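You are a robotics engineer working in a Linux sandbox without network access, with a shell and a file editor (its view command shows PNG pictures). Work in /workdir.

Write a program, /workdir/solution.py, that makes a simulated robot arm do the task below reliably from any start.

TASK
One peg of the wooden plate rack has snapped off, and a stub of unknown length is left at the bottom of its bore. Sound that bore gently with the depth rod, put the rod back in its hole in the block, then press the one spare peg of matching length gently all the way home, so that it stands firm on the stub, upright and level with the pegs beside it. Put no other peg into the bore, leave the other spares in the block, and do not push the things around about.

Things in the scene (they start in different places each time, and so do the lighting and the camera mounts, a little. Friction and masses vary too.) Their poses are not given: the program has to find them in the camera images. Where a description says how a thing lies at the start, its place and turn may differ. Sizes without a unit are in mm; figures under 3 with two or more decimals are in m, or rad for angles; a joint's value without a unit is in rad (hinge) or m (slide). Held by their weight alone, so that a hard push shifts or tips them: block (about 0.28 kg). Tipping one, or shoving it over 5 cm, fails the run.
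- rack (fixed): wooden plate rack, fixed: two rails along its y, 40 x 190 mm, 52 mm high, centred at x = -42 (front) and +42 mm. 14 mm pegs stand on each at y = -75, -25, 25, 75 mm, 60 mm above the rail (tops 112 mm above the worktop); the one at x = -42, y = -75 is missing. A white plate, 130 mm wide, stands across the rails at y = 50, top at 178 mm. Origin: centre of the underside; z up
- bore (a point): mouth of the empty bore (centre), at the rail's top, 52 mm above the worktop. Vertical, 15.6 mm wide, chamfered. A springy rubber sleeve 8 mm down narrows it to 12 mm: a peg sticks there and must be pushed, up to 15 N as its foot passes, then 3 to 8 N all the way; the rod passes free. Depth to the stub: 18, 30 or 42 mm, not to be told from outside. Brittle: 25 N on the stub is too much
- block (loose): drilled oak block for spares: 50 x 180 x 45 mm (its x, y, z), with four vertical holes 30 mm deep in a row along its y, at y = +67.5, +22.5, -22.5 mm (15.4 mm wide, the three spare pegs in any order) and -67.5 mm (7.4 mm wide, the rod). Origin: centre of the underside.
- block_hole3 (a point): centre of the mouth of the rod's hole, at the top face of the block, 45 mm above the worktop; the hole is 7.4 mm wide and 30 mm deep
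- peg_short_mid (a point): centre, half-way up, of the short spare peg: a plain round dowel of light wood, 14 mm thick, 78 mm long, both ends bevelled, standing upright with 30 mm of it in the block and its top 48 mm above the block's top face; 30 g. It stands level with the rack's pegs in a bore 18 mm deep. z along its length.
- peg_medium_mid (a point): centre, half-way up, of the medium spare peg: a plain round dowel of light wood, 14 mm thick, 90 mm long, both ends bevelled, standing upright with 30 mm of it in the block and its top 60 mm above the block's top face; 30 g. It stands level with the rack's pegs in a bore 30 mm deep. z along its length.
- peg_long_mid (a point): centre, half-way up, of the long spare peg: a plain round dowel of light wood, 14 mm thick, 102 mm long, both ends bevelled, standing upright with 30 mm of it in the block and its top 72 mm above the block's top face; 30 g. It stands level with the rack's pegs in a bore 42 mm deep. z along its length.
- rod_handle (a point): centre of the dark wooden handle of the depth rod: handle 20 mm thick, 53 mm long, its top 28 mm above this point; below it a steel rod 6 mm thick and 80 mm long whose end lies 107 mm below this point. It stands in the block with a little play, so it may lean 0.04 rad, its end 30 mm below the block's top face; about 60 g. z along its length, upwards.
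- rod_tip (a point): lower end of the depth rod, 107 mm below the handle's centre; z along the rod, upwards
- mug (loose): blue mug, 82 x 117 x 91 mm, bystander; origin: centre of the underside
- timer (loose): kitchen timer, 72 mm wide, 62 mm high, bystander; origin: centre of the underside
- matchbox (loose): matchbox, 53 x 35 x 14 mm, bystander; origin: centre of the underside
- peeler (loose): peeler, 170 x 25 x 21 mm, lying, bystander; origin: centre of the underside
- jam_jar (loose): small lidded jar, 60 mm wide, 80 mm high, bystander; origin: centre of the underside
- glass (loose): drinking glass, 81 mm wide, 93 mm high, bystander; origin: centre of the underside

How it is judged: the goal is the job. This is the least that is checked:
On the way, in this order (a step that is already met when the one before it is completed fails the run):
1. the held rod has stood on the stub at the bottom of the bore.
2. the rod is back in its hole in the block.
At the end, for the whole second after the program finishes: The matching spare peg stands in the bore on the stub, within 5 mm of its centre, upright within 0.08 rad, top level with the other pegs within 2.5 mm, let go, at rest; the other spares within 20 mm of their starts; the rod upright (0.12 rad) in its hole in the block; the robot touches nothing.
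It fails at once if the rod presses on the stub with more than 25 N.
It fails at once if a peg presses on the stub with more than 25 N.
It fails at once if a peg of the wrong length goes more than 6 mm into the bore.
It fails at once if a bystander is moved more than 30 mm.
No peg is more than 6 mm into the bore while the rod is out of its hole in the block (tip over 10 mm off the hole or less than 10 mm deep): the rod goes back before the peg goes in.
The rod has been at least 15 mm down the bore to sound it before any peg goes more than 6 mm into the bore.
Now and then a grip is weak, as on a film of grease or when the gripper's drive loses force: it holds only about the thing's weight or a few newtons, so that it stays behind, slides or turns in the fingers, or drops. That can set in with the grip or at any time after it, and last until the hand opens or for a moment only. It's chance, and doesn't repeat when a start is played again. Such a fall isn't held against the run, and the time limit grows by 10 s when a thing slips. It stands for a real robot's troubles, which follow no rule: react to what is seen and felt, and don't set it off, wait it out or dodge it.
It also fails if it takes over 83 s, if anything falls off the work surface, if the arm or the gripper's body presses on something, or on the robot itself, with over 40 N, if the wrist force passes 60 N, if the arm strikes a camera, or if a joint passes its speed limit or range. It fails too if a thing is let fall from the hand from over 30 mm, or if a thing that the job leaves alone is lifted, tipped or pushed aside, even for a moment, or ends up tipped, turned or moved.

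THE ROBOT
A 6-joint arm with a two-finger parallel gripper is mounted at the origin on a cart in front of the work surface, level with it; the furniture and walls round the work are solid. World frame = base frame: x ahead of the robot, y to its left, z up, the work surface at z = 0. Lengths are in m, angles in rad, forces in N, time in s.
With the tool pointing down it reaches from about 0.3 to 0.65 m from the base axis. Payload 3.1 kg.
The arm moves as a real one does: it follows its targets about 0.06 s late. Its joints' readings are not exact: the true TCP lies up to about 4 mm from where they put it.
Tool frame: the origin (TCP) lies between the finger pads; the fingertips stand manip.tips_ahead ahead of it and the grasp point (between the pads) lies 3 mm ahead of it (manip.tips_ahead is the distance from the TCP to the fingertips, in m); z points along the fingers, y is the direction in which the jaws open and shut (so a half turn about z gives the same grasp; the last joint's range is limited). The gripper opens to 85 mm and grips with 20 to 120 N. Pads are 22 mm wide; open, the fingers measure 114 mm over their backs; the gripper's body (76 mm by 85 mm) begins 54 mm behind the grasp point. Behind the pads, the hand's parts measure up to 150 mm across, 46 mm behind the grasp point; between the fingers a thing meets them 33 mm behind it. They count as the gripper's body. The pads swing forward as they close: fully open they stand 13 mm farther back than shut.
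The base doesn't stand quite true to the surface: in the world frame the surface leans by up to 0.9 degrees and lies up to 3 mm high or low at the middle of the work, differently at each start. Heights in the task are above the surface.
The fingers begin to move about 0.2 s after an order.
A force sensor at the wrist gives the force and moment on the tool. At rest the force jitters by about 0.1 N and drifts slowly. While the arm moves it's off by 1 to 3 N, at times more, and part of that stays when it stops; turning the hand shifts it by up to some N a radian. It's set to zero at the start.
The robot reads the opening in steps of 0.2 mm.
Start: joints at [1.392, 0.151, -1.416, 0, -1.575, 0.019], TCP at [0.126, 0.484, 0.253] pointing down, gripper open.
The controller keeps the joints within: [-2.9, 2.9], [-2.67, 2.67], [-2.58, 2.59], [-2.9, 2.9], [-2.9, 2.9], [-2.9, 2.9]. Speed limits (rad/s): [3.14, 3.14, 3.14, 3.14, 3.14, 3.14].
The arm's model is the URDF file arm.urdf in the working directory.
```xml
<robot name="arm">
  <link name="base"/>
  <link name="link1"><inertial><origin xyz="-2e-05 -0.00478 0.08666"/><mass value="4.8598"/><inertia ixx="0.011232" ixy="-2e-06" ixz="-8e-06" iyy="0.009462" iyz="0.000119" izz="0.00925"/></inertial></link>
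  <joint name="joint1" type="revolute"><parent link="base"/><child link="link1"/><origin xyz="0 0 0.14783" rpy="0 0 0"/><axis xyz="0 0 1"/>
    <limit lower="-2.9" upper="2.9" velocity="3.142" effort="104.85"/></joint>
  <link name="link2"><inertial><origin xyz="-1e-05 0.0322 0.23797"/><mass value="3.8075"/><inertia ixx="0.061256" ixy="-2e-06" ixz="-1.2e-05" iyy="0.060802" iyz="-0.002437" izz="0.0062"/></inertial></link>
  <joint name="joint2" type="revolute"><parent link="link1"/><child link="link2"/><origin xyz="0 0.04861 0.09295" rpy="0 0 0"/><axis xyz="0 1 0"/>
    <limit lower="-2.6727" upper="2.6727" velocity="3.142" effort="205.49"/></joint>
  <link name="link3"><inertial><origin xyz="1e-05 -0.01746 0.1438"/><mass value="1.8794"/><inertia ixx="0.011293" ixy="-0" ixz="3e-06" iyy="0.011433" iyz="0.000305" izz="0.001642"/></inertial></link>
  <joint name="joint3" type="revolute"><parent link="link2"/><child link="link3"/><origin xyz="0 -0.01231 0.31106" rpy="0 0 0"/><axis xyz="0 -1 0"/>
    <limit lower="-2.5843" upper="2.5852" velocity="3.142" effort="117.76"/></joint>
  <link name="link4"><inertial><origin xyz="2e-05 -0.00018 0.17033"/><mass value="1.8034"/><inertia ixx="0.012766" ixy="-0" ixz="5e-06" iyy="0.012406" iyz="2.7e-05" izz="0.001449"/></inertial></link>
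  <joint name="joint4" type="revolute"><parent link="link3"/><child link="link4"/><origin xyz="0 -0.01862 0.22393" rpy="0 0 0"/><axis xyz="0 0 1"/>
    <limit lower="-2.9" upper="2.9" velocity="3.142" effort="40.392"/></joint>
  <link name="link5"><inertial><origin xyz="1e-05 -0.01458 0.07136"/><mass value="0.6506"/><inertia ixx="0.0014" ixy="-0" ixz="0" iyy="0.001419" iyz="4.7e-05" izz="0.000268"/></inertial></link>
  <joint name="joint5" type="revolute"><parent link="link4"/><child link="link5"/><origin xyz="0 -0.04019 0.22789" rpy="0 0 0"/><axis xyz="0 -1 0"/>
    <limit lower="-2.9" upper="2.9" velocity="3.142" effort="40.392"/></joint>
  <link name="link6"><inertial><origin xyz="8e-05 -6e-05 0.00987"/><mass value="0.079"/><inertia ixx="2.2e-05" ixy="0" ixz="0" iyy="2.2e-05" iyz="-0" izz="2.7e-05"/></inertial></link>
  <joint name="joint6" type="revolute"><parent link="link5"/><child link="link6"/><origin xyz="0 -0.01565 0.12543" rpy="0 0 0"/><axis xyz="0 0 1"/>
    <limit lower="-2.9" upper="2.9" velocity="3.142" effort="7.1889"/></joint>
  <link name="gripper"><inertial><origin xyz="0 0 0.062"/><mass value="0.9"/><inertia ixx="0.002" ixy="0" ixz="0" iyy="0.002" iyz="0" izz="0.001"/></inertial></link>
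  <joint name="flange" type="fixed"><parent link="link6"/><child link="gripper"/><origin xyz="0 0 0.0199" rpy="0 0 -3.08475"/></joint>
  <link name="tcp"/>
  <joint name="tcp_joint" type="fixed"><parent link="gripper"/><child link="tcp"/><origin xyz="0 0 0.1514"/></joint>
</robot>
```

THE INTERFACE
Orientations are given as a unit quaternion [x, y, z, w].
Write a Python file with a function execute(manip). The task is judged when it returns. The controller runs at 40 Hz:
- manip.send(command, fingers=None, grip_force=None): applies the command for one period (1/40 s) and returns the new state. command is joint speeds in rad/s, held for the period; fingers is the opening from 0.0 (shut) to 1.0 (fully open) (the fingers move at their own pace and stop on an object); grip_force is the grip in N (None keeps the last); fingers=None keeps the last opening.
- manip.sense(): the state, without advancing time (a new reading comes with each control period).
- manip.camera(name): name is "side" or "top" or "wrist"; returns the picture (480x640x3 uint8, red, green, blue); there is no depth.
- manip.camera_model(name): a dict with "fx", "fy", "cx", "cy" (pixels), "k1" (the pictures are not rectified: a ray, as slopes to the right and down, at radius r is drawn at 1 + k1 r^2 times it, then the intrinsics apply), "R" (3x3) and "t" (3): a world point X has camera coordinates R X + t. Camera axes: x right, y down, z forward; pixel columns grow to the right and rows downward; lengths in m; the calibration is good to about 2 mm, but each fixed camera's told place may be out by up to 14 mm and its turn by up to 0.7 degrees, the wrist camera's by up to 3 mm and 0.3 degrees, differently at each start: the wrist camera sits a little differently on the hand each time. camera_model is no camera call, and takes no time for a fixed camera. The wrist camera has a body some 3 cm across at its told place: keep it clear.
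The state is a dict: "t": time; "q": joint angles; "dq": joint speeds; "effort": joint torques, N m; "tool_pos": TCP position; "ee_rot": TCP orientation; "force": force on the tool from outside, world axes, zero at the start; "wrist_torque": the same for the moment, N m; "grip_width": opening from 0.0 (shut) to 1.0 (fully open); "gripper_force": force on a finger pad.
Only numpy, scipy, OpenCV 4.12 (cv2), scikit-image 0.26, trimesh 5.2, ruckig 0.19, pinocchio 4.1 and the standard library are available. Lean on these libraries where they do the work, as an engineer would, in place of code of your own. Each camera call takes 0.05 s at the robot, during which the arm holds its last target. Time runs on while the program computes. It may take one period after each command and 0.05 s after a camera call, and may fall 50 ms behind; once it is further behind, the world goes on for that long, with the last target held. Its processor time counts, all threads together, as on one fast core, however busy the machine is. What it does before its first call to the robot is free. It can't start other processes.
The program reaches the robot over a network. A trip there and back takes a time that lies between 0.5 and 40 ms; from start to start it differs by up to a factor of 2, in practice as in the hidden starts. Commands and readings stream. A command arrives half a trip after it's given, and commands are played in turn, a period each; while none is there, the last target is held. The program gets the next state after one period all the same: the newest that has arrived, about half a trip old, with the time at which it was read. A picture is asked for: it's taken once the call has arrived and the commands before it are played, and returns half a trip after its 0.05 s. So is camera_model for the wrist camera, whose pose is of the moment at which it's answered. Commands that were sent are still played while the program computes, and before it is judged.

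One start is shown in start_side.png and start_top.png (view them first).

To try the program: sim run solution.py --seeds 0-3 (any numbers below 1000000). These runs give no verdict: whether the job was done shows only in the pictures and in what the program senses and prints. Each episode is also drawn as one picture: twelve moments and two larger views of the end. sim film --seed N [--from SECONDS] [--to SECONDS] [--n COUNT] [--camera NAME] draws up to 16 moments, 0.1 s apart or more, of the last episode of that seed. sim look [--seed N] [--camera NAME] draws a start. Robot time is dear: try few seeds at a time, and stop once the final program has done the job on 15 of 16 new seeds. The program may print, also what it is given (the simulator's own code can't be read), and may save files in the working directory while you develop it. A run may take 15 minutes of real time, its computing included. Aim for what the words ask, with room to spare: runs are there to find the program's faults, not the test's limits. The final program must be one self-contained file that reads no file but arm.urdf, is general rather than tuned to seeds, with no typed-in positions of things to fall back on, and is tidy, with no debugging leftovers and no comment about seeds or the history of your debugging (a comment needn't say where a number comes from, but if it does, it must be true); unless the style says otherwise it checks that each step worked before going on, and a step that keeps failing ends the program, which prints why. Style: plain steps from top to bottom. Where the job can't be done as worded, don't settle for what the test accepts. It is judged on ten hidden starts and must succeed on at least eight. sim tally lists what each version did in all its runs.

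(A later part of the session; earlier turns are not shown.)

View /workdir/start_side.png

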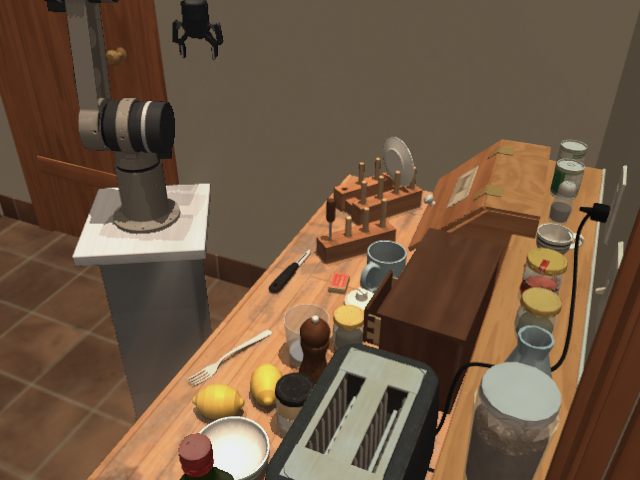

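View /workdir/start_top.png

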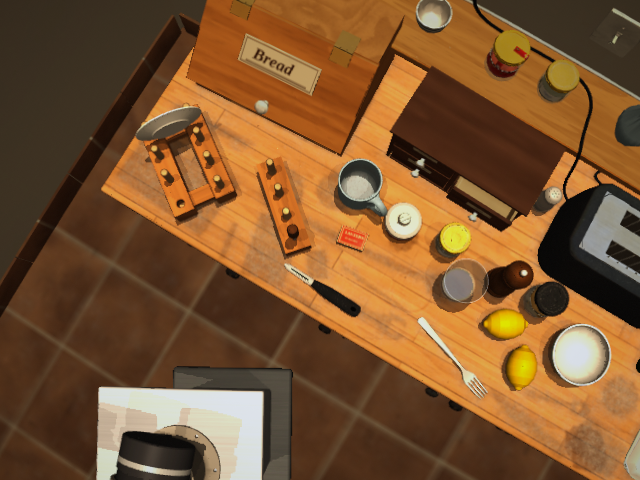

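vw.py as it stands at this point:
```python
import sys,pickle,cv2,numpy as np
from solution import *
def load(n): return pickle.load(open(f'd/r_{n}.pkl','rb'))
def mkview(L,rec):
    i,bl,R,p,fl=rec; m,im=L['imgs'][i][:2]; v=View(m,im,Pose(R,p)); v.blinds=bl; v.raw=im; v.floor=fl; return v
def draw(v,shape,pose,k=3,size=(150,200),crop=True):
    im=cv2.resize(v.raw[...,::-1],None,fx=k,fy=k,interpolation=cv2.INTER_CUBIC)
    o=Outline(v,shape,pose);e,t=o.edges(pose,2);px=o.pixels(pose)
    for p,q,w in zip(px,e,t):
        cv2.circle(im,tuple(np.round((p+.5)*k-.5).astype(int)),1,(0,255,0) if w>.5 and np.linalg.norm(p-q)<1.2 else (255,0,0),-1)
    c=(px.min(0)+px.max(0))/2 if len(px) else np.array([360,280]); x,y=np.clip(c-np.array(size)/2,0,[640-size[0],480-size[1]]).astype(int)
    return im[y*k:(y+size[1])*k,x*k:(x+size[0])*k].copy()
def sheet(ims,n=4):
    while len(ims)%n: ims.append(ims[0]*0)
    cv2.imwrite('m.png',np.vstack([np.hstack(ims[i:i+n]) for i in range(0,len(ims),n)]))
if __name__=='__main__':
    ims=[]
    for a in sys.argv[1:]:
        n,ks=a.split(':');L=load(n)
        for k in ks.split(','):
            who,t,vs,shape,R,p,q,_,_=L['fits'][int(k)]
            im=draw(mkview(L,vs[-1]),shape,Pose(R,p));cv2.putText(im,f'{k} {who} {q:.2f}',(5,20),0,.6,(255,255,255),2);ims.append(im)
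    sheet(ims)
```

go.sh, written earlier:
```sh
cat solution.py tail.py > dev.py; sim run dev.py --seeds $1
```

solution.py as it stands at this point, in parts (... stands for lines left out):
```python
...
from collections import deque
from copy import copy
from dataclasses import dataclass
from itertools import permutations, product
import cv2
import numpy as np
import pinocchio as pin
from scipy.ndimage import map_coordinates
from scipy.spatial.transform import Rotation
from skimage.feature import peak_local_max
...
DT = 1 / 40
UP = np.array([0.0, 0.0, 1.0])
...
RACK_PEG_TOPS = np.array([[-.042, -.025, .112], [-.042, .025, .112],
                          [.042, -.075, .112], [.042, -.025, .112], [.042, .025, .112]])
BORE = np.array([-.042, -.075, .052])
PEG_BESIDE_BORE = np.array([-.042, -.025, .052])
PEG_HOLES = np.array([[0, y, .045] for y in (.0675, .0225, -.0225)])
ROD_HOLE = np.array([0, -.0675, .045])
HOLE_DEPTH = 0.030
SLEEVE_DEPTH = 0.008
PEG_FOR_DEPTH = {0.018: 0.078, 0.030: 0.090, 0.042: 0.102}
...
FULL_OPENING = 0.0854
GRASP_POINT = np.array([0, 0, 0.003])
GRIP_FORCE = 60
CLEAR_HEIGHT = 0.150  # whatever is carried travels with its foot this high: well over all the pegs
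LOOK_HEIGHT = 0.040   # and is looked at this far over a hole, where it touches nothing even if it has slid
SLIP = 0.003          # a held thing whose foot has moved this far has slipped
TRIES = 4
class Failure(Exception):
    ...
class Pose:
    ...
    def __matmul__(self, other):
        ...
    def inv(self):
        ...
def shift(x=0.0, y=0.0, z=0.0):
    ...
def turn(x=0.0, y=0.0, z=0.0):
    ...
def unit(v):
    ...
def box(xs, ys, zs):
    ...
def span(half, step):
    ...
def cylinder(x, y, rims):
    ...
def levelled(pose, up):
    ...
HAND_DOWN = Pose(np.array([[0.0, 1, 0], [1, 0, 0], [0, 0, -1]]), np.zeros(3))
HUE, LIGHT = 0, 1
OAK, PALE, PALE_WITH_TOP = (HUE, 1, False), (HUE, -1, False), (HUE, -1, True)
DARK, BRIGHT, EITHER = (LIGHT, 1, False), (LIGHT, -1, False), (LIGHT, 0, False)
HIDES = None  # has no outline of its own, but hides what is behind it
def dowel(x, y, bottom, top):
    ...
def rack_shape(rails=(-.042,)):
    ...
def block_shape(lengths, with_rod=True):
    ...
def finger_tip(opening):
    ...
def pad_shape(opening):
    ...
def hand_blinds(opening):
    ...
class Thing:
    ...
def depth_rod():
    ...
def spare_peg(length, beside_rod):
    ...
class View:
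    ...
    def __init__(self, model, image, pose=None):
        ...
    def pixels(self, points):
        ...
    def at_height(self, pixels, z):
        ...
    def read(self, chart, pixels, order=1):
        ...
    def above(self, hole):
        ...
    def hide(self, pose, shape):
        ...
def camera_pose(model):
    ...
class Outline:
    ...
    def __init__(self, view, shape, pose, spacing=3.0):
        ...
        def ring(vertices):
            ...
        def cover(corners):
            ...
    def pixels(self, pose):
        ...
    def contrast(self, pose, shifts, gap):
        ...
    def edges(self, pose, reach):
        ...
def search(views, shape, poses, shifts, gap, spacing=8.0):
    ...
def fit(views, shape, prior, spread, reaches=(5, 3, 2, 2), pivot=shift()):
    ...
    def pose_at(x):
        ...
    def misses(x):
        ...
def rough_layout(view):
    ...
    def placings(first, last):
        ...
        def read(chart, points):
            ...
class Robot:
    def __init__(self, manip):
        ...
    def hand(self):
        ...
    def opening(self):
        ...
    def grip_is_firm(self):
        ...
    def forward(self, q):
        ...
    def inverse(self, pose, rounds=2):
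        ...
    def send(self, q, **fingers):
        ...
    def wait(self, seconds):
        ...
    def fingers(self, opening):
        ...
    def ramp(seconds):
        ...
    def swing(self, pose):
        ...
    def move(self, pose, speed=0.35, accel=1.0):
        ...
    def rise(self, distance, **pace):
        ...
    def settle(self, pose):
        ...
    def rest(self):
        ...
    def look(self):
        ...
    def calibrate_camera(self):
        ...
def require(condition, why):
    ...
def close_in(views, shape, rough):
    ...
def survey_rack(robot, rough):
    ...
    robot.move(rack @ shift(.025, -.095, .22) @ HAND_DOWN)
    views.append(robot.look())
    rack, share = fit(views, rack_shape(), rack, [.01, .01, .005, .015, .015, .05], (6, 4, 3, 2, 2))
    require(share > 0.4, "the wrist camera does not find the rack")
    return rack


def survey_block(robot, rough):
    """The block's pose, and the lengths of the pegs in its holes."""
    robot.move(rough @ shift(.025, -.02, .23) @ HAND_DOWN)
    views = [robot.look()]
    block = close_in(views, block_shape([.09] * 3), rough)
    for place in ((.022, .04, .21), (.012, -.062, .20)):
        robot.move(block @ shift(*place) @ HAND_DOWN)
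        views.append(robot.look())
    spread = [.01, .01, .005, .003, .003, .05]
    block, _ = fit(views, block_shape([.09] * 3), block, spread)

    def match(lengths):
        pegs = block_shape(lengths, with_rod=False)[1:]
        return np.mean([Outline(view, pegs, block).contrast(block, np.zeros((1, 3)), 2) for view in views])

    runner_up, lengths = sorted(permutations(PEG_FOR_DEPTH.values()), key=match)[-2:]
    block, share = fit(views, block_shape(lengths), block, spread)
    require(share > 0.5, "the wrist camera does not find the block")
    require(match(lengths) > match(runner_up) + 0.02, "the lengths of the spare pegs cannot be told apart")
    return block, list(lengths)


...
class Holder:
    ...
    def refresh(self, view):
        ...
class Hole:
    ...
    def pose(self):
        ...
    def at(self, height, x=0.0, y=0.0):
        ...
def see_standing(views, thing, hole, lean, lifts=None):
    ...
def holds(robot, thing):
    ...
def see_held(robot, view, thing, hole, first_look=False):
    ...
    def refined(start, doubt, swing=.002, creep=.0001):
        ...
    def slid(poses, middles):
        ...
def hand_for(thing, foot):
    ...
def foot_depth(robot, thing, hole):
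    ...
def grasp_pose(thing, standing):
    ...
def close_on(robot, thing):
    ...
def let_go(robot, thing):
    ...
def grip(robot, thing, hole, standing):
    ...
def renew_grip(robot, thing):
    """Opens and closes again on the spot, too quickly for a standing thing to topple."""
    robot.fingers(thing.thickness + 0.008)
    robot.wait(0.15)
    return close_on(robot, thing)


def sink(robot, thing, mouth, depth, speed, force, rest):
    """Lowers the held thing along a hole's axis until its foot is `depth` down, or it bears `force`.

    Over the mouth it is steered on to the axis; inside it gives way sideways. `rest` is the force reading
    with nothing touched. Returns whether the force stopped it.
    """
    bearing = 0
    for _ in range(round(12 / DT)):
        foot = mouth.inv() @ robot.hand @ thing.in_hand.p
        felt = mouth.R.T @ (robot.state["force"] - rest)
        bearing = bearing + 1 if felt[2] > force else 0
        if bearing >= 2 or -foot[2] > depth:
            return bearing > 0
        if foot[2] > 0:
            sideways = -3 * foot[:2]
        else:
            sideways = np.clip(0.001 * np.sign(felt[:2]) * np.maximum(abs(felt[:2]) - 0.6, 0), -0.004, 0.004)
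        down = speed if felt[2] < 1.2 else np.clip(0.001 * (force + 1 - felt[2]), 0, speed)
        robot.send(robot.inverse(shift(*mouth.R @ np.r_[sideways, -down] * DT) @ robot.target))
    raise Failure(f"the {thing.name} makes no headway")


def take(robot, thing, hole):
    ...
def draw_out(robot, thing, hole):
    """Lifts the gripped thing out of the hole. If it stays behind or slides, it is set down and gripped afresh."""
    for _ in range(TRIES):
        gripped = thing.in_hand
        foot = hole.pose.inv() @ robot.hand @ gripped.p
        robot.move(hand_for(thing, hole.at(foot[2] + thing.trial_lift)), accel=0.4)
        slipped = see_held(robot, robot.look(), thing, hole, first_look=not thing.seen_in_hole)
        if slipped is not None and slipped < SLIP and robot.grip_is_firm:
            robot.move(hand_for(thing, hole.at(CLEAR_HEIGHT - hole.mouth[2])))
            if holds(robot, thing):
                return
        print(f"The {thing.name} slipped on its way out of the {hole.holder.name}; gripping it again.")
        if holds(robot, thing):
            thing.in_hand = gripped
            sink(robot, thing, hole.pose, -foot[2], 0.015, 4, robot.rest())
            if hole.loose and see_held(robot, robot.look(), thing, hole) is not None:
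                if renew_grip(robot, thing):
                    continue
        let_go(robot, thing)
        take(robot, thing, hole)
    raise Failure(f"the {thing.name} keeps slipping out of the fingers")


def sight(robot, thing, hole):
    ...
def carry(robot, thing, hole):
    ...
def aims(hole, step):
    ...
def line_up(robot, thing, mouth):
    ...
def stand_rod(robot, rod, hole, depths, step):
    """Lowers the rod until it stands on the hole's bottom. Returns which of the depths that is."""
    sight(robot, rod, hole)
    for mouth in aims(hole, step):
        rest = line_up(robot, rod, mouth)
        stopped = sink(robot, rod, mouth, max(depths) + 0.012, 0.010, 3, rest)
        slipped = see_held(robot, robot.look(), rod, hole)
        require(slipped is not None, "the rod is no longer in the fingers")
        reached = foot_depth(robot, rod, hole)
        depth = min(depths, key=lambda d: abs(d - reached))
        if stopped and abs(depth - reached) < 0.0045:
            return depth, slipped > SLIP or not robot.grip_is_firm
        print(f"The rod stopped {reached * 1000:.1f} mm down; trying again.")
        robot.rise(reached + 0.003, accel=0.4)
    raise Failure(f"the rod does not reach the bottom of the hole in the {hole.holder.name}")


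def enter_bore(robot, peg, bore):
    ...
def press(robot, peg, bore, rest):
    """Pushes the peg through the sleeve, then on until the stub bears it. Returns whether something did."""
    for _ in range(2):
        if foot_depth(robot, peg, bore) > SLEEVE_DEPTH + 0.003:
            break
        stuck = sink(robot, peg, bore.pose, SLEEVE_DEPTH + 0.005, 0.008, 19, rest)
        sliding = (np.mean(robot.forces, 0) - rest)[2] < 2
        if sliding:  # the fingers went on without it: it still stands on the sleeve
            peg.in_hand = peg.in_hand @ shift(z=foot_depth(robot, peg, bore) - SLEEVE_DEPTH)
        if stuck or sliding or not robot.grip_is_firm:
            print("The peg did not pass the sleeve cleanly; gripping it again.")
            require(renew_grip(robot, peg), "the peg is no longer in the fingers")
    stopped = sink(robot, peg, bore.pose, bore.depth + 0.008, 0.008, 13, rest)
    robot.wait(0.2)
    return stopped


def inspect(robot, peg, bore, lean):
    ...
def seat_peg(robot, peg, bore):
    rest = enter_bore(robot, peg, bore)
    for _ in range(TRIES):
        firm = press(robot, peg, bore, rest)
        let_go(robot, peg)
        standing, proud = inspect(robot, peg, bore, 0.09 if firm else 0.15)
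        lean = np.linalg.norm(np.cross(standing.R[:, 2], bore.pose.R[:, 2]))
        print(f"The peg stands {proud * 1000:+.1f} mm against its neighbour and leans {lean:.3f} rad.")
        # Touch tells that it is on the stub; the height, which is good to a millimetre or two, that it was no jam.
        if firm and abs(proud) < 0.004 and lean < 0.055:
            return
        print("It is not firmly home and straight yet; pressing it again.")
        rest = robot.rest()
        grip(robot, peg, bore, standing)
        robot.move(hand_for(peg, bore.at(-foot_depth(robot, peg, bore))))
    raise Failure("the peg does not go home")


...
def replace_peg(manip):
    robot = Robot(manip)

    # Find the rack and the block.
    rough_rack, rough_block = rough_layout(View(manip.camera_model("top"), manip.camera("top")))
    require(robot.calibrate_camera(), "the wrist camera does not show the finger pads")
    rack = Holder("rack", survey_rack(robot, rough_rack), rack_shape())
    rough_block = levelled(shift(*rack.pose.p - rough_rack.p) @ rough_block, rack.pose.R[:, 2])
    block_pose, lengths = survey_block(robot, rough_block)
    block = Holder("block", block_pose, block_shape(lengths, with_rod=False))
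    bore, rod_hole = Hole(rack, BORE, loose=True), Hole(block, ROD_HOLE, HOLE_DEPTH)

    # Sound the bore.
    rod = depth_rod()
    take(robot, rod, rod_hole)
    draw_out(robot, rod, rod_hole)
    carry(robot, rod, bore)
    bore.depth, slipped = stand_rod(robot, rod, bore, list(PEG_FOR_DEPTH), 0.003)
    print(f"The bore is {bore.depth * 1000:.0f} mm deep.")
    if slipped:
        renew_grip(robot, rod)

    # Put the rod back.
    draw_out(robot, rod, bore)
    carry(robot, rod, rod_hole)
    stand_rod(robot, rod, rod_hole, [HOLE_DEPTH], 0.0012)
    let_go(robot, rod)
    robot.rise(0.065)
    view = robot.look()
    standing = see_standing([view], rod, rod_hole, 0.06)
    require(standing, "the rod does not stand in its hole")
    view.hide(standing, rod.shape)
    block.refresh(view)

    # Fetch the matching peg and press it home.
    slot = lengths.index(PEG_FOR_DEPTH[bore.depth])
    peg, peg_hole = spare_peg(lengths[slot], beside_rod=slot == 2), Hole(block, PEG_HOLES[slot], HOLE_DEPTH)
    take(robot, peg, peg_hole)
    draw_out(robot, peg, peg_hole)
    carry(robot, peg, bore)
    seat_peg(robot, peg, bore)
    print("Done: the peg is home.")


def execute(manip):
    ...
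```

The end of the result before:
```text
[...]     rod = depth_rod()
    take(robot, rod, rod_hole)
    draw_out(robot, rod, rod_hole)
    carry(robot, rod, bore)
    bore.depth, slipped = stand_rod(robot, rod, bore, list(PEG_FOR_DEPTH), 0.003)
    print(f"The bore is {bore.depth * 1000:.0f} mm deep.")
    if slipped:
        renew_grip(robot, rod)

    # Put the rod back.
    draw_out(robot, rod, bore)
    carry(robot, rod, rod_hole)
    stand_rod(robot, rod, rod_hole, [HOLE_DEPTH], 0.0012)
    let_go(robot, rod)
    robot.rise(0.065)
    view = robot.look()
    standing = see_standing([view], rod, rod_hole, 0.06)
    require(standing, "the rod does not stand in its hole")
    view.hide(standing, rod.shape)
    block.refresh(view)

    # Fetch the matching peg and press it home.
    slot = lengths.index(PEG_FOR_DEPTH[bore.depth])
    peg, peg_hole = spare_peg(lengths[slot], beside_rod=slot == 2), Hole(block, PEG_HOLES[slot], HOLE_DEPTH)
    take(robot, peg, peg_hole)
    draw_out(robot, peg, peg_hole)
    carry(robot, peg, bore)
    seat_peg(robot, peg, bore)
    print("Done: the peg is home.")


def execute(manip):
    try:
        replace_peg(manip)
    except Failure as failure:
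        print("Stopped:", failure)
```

```bash
cd /workdir; python - <<'E'
s=open('solution.py').read()
def rep(a,b,n=1):
    global s
    assert s.count(a)==n,(a,s.count(a))
    s=s.replace(a,b)
rep("def sink(robot, thing, mouth, depth, speed, force, rest):","def sink(robot, thing, mouth, depth, speed, force, rest, while_firm=False):")
rep("    with nothing touched. Returns whether the force stopped it.","    with nothing touched. With `while_firm` it also stops when the grip weakens.\n    Returns whether the force stopped it.")
rep('''            return bearing > 0
''','''            return bearing > 0
        if while_firm and not robot.grip_is_firm:
            return False
''')
rep('''    stopped = sink(robot, peg, bore.pose, bore.depth + 0.008, 0.008, 13, rest)
    robot.wait(0.2)
    return stopped
''','''    for _ in range(TRIES):
        stopped = sink(robot, peg, bore.pose, bore.depth + 0.008, 0.008, 13, rest, while_firm=True)
        if stopped or robot.grip_is_firm:
            robot.wait(0.2)
            return stopped
        print("The grip on the peg has weakened; gripping it again.")
        require(renew_grip(robot, peg), "the peg is no longer in the fingers")
    return False
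''')
rep('''    if slipped:
        renew_grip(robot, rod)''','''    if slipped:
        print("The grip on the rod has weakened; gripping it again.")
        renew_grip(robot, rod)''')
rep('''    """Lowers the rod until it stands on the hole's bottom. Returns which of the depths that is."""''','''    """Lowers the rod until it stands on the hole's bottom.

    Returns which of the depths that is, and whether the grip gave way meanwhile.
    """''')
rep("    robot.rise(0.065)\n","    robot.rise(0.065)\n")
open('solution.py','w').write(s)
E
awk 'length>120' solution.py; sim run solution.py --seeds 500-507
```

```text
                points, before, after = (np.stack([np.interp(at + d, run, c) for c in corners.T], 1) for d in (0, -1, 1))
seed 500: ran (49.23 s, 0.27 s of it while the program computed)
  peaks (forces smoothed over 0.04 s; joint_speed as a share of its limit): {'wrist_N': 13.57, 'joint_speed': 0.48}
  printed:
    The bore is 42 mm deep.
    The peg stands -0.3 mm against its neighbour and leans 0.018 rad.
    Done: the peg is home.
seed 501: ran (48.38 s, 0.42 s of it while the program computed)
  peaks (forces smoothed over 0.04 s; joint_speed as a share of its limit): {'wrist_N': 13.02, 'joint_speed': 0.48}
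  printed:
    The bore is 30 mm deep.
    The peg stands +1.0 mm against its neighbour and leans 0.001 rad.
    Done: the peg is home.
seed 502: ran (44.63 s, 0.5 s of it while the program computed)
  peaks (forces smoothed over 0.04 s; joint_speed as a share of its limit): {'wrist_N': 13.17, 'joint_speed': 0.48}
  printed:
    The bore is 18 mm deep.
    The peg stands -0.0 mm against its neighbour and leans 0.028 rad.
    Done: the peg is home.
seed 503: ran (47.99 s, 0.46 s of it while the program computed)
  peaks (forces smoothed over 0.04 s; joint_speed as a share of its limit): {'wrist_N': 13.3, 'joint_speed': 0.49}
  printed:
    The bore is 30 mm deep.
    The peg stands +0.1 mm against its neighbour and leans 0.004 rad.
    Done: the peg is home.
seed 504: ran (50.7 s, 0.38 s of it while the program computed)
  peaks (forces smoothed over 0.04 s; joint_speed as a share of its limit): {'wrist_N': 12.97, 'joint_speed': 0.48}
  printed:
    The bore is 42 mm deep.
    The peg stands +0.5 mm against its neighbour and leans 0.000 rad.
    Done: the peg is home.
seed 505: ran (58.29 s, 0.61 s of it while the program computed)
  peaks (forces smoothed over 0.04 s; joint_speed as a share of its limit): {'wrist_N': 13.11, 'joint_speed': 0.47}
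  printed:
    The rod slipped on its way out of the block; gripping it again.
    The bore is 42 mm deep.
    The grip on the rod has weakened; gripping it again.
    The peg stands -0.3 mm against its neighbour and leans 0.024 rad.
    Done: the peg is home.
seed 506: ran (49.13 s, 0.48 s of it while the program computed)
  peaks (forces smoothed over 0.04 s; joint_speed as a share of its limit): {'wrist_N': 13.88, 'joint_speed': 0.48}
  printed:
    The bore is 30 mm deep.
    The peg stands +0.5 mm against its neighbour and leans 0.025 rad.
    Done: the peg is home.
seed 507: ran (58.57 s, 0.62 s of it while the program computed)
  peaks (forces smoothed over 0.04 s; joint_speed as a share of its limit): {'wrist_N': 13.92, 'joint_speed': 0.48}
  printed:
    The bore is 42 mm deep.
    The peg slipped on its way out of the block; gripping it again.
    The peg stands -1.0 mm against its neighbour and leans 0.001 rad.
    Done: the peg is home.
seed 500 drawn, picture: /workdir/pics/film_69_500.png
seed 501 drawn, picture: /workdir/pics/film_69_501.png
seed 502 drawn, picture: /workdir/pics/film_69_502.png
seed 503 drawn, picture: /workdir/pics/film_69_503.png
seed 504 drawn, picture: /workdir/pics/film_69_504.png
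seed 505 drawn, picture: /workdir/pics/film_69_505.png
seed 506 drawn, picture: /workdir/pics/film_69_506.png
seed 507 drawn, picture: /workdir/pics/film_69_507.png
8 run
```

```bash
cd /workdir; sim run solution.py --seeds 508-515 | grep -v drawn; python - <<'E'
import cv2,glob,numpy as np
ims=[]
for s in range(500,516):
    im=cv2.imread(sorted(glob.glob(f'pics/film_*_{s}.png'))[-1]);a=im[675:1000,200:600];b=cv2.resize(im[745:975,690:1000],(438,325));x=np.hstack([a,b]);cv2.putText(x,str(s),(5,25),0,.8,(255,255,255),2);ims.append(cv2.resize(x,None,fx=.6,fy=.6,interpolation=cv2.INTER_AREA))
cv2.imwrite('m.png',np.vstack([np.hstack(ims[i:i+4]) for i in range(0,16,4)]))
E
```

View /workdir/m.png

```text
seed 508: ran (45.71 s, 0.62 s of it while the program computed)
  peaks (forces smoothed over 0.04 s; joint_speed as a share of its limit): {'wrist_N': 13.83, 'joint_speed': 0.48}
  printed:
    The bore is 18 mm deep.
    The peg stands -0.7 mm against its neighbour and leans 0.003 rad.
    Done: the peg is home.
seed 509: ran (48.02 s, 0.62 s of it while the program computed)
  peaks (forces smoothed over 0.04 s; joint_speed as a share of its limit): {'wrist_N': 13.7, 'joint_speed': 0.47}
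  printed:
    The bore is 30 mm deep.
    The peg stands -0.6 mm against its neighbour and leans 0.006 rad.
    Done: the peg is home.
seed 510: ran (51.48 s, 0.25 s of it while the program computed)
  peaks (forces smoothed over 0.04 s; joint_speed as a share of its limit): {'wrist_N': 13.05, 'joint_speed': 0.48}
  printed:
    The bore is 42 mm deep.
    The peg stands +2.2 mm against its neighbour and leans 0.020 rad.
    Done: the peg is home.
seed 511: ran (48.36 s, 0.42 s of it while the program computed)
  peaks (forces smoothed over 0.04 s; joint_speed as a share of its limit): {'wrist_N': 13.94, 'joint_speed': 0.48}
  printed:
    The bore is 30 mm deep.
    The peg stands -0.1 mm against its neighbour and leans 0.005 rad.
    Done: the peg is home.
seed 512: ran (49.13 s, 0.47 s of it while the program computed)
  peaks (forces smoothed over 0.04 s; joint_speed as a share of its limit): {'wrist_N': 12.96, 'joint_speed': 0.49}
  printed:
    The bore is 30 mm deep.
    The peg did not pass the sleeve cleanly; gripping it again.
    The peg stands +0.4 mm against its neighbour and leans 0.026 rad.
    Done: the peg is home.
seed 513: ran (49.15 s, 0.33 s of it while the program computed)
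  peaks (forces smoothed over 0.04 s; joint_speed as a share of its limit): {'wrist_N': 13.61, 'joint_speed': 0.48}
  printed:
    The bore is 42 mm deep.
    The peg stands +0.5 mm against its neighbour and leans 0.006 rad.
    Done: the peg is home.
seed 514: ran (44.87 s, 0.48 s of it while the program computed)
  peaks (forces smoothed over 0.04 s; joint_speed as a share of its limit): {'wrist_N': 14.63, 'joint_speed': 0.49}
  printed:
    The bore is 18 mm deep.
    The peg stands -0.7 mm against its neighbour and leans 0.002 rad.
    Done: the peg is home.
seed 515: ran (44.38 s, 0.29 s of it while the program computed)
  peaks (forces smoothed over 0.04 s; joint_speed as a share of its limit): {'wrist_N': 13.99, 'joint_speed': 0.47}
  printed:
    The bore is 18 mm deep.
    The peg stands -0.0 mm against its neighbour and leans 0.010 rad.
    Done: the peg is home.
8 run
```

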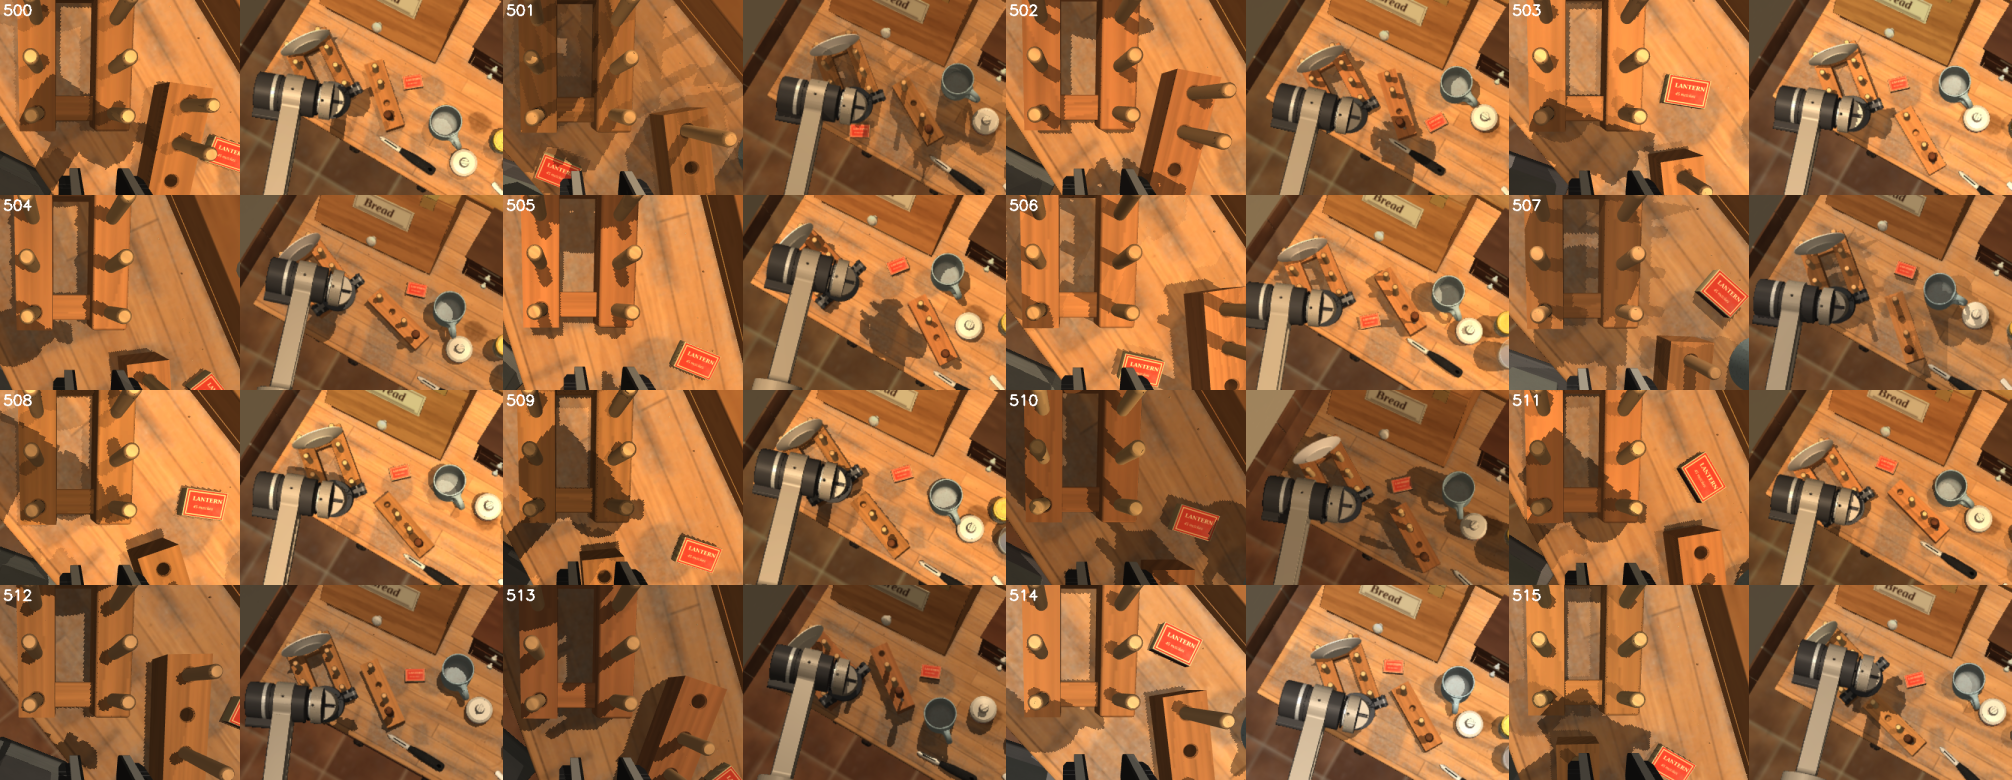

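```bash
cd /workdir; for s in $(seq 500 515); do sim look --seed $s --camera top; done | awk '{print $2}' > looks.txt; python - <<'E'
import cv2,glob,numpy as np
from vw import *
ims=[]
for s,f in zip(range(500,516),open('looks.txt').read().split()):
    e=cv2.imread(sorted(glob.glob(f'pics/film_*_{s}.png'))[-1])[675:1125,600:1200];a=cv2.resize(cv2.imread(f),(600,450),interpolation=cv2.INTER_AREA)
    g=lambda i:cv2.cvtColor(i,cv2.COLOR_BGR2GRAY)
    ims.append(cv2.resize(np.dstack([g(e),g(e),g(a)])[110:310,210:470],None,fx=1.8,fy=1.8,interpolation=cv2.INTER_CUBIC))
sheet(ims)
for f in sorted(glob.glob('d/r_*'))[-12:]:
    F=pickle.load(open(f,'rb'))['fits'];b=[Pose(x[4],x[5])@ROD_HOLE for x in F if x[0] in('survey_block','refresh') and len(x[3])<=6][1:]
    print(round(max(np.linalg.norm((p-b[0])[:2]) for p in b)*1e3,1),end=' ')
E
echo; sim tally | tail -8; grep -n -i "seed\|debug" solution.py
```

View /workdir/m.png

```text
1.4 0.3 0.8 0.2 0.9 1.2 1.3 0.5 0.3 1.2 0.4 0.7 
version 5, dev.py: 4 runs, on seeds 0,2-4; peak wrist force 21 N, highest fall 0 mm, largest shift of a thing to be left alone 0 mm
version 6, dev.py: 4 runs, on seeds 3-6; peak wrist force 14 N, highest fall 0 mm, largest shift of a thing to be left alone 0 mm
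version 7, dev.py: 6 runs, on seeds 6-11; peak wrist force 15 N, highest fall 0 mm, largest shift of a thing to be left alone 0 mm
version 8, dev.py: 3 runs, on seeds 7,111,140; peak wrist force 14 N, highest fall 0 mm, largest shift of a thing to be left alone 0 mm
version 9, dev.py: 2 runs, on seeds 103,140; peak wrist force 14 N, highest fall 9 mm, largest shift of a thing to be left alone 0 mm
version 10, dev.py: 8 runs, on seeds 20-27; peak wrist force 18 N, highest fall 0 mm, largest shift of a thing to be left alone 0 mm
version 11, dev.py: 4 runs, on seeds 20-21,25-26; peak wrist force 14 N, highest fall 0 mm, largest shift of a thing to be left alone 0 mm
version 12, solution.py as it stands: 16 runs, on seeds 500-515; peak wrist force 15 N, highest fall 0 mm, largest shift of a thing to be left alone 0 mm
```

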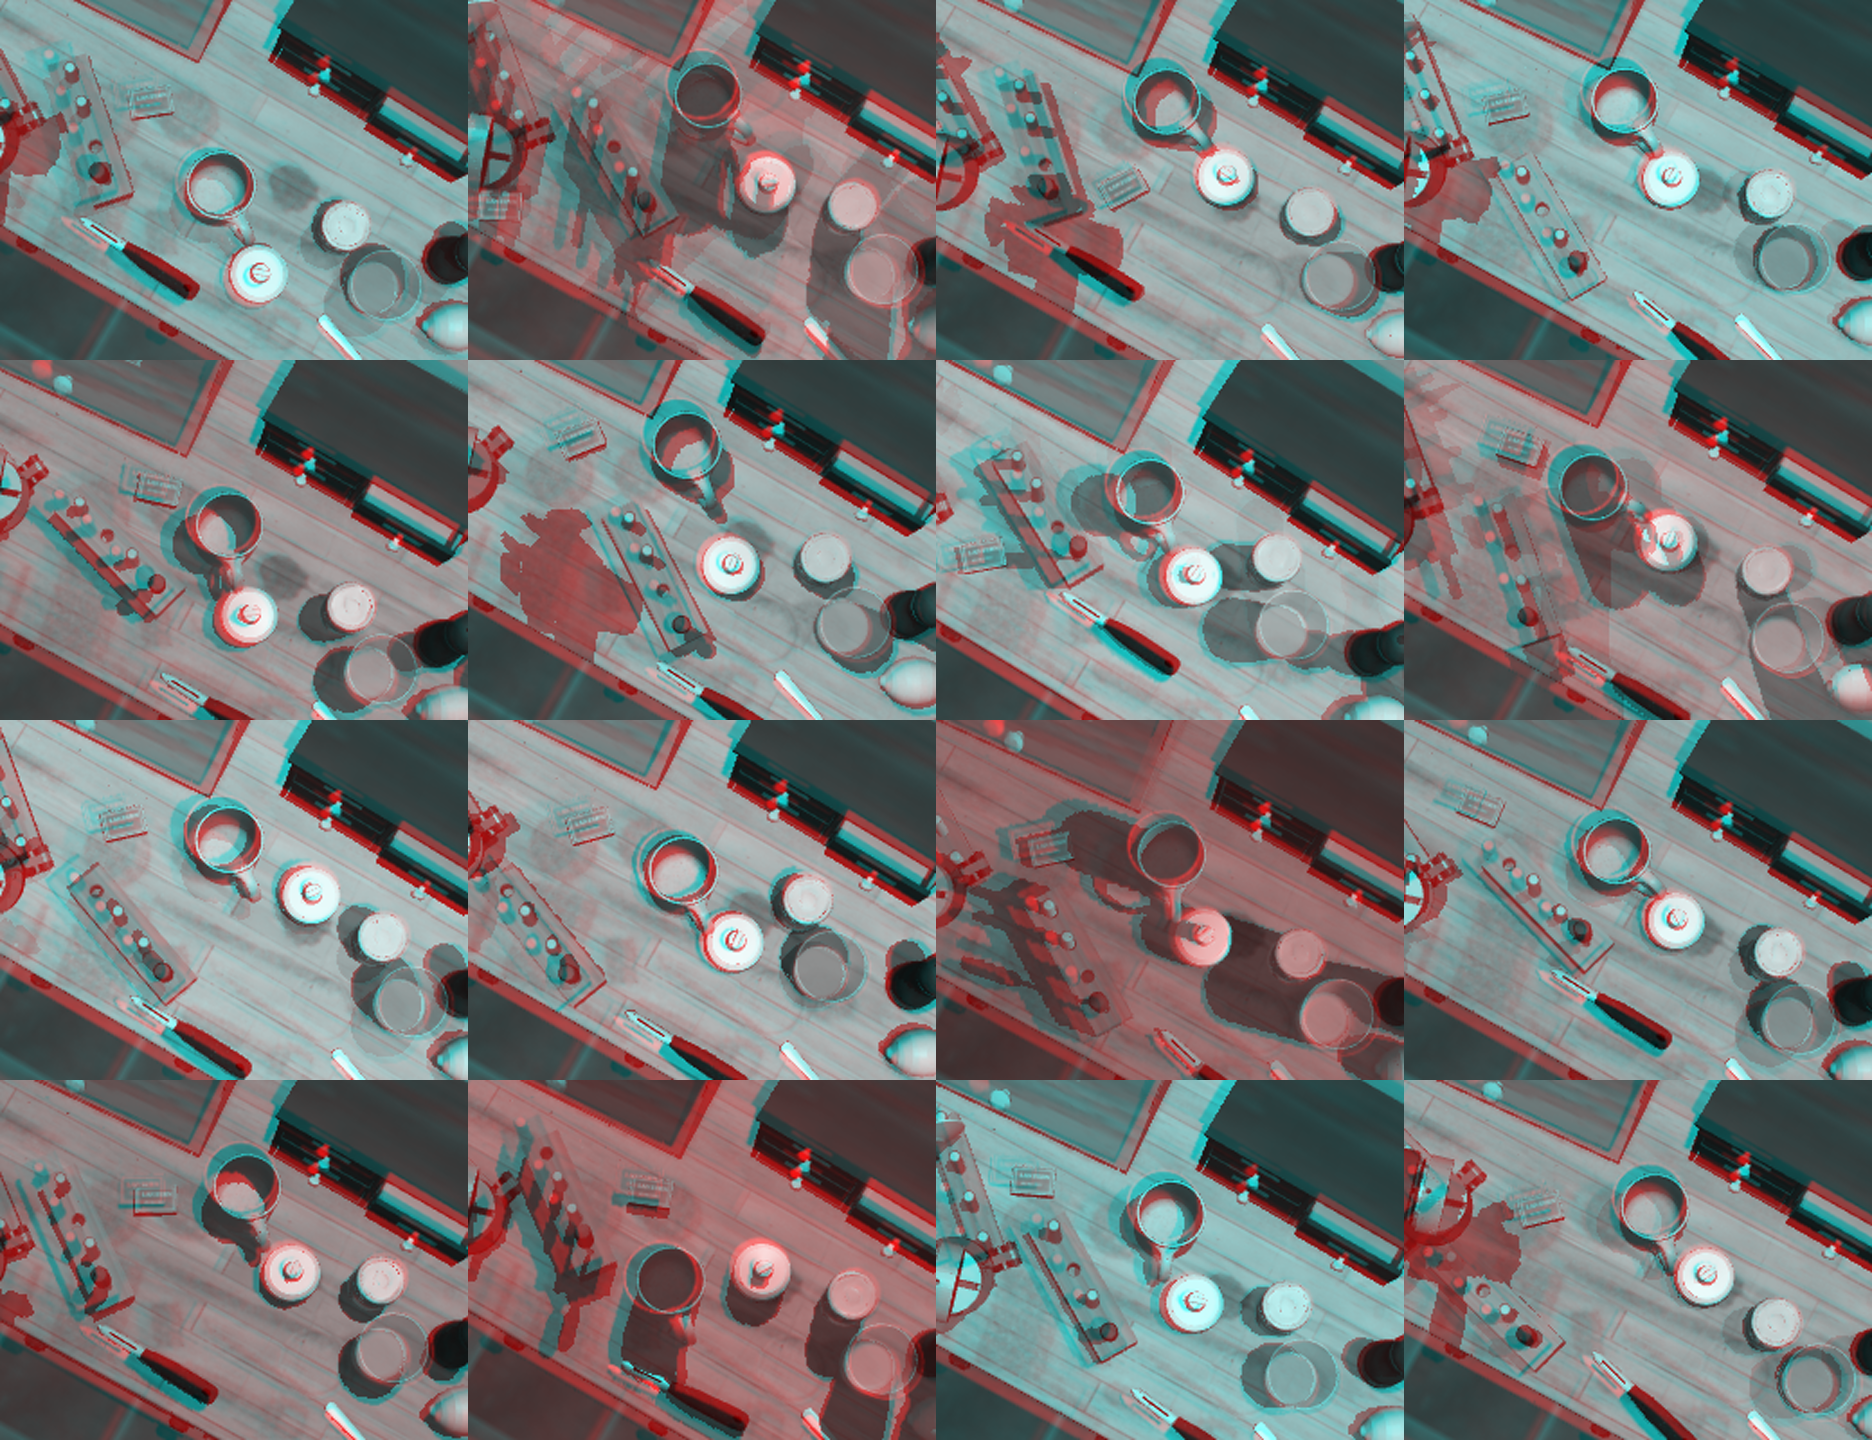

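```bash
cd /workdir; rm -rf d __pycache__ t[0-9]*.py p[0-9]*.py pl.py plot.py base.py vis.py vw.py tail.py inject.py dev.py sol_a.py go.sh looks.txt m*.png g.png; ls; sim tally | tail -1
```

```text
arm.urdf
pics
solution.py
start_side.png
start_top.png
version 12, solution.py as it stands: 16 runs, on seeds 500-515; peak wrist force 15 N, highest fall 0 mm, largest shift of a thing to be left alone 0 mm
```

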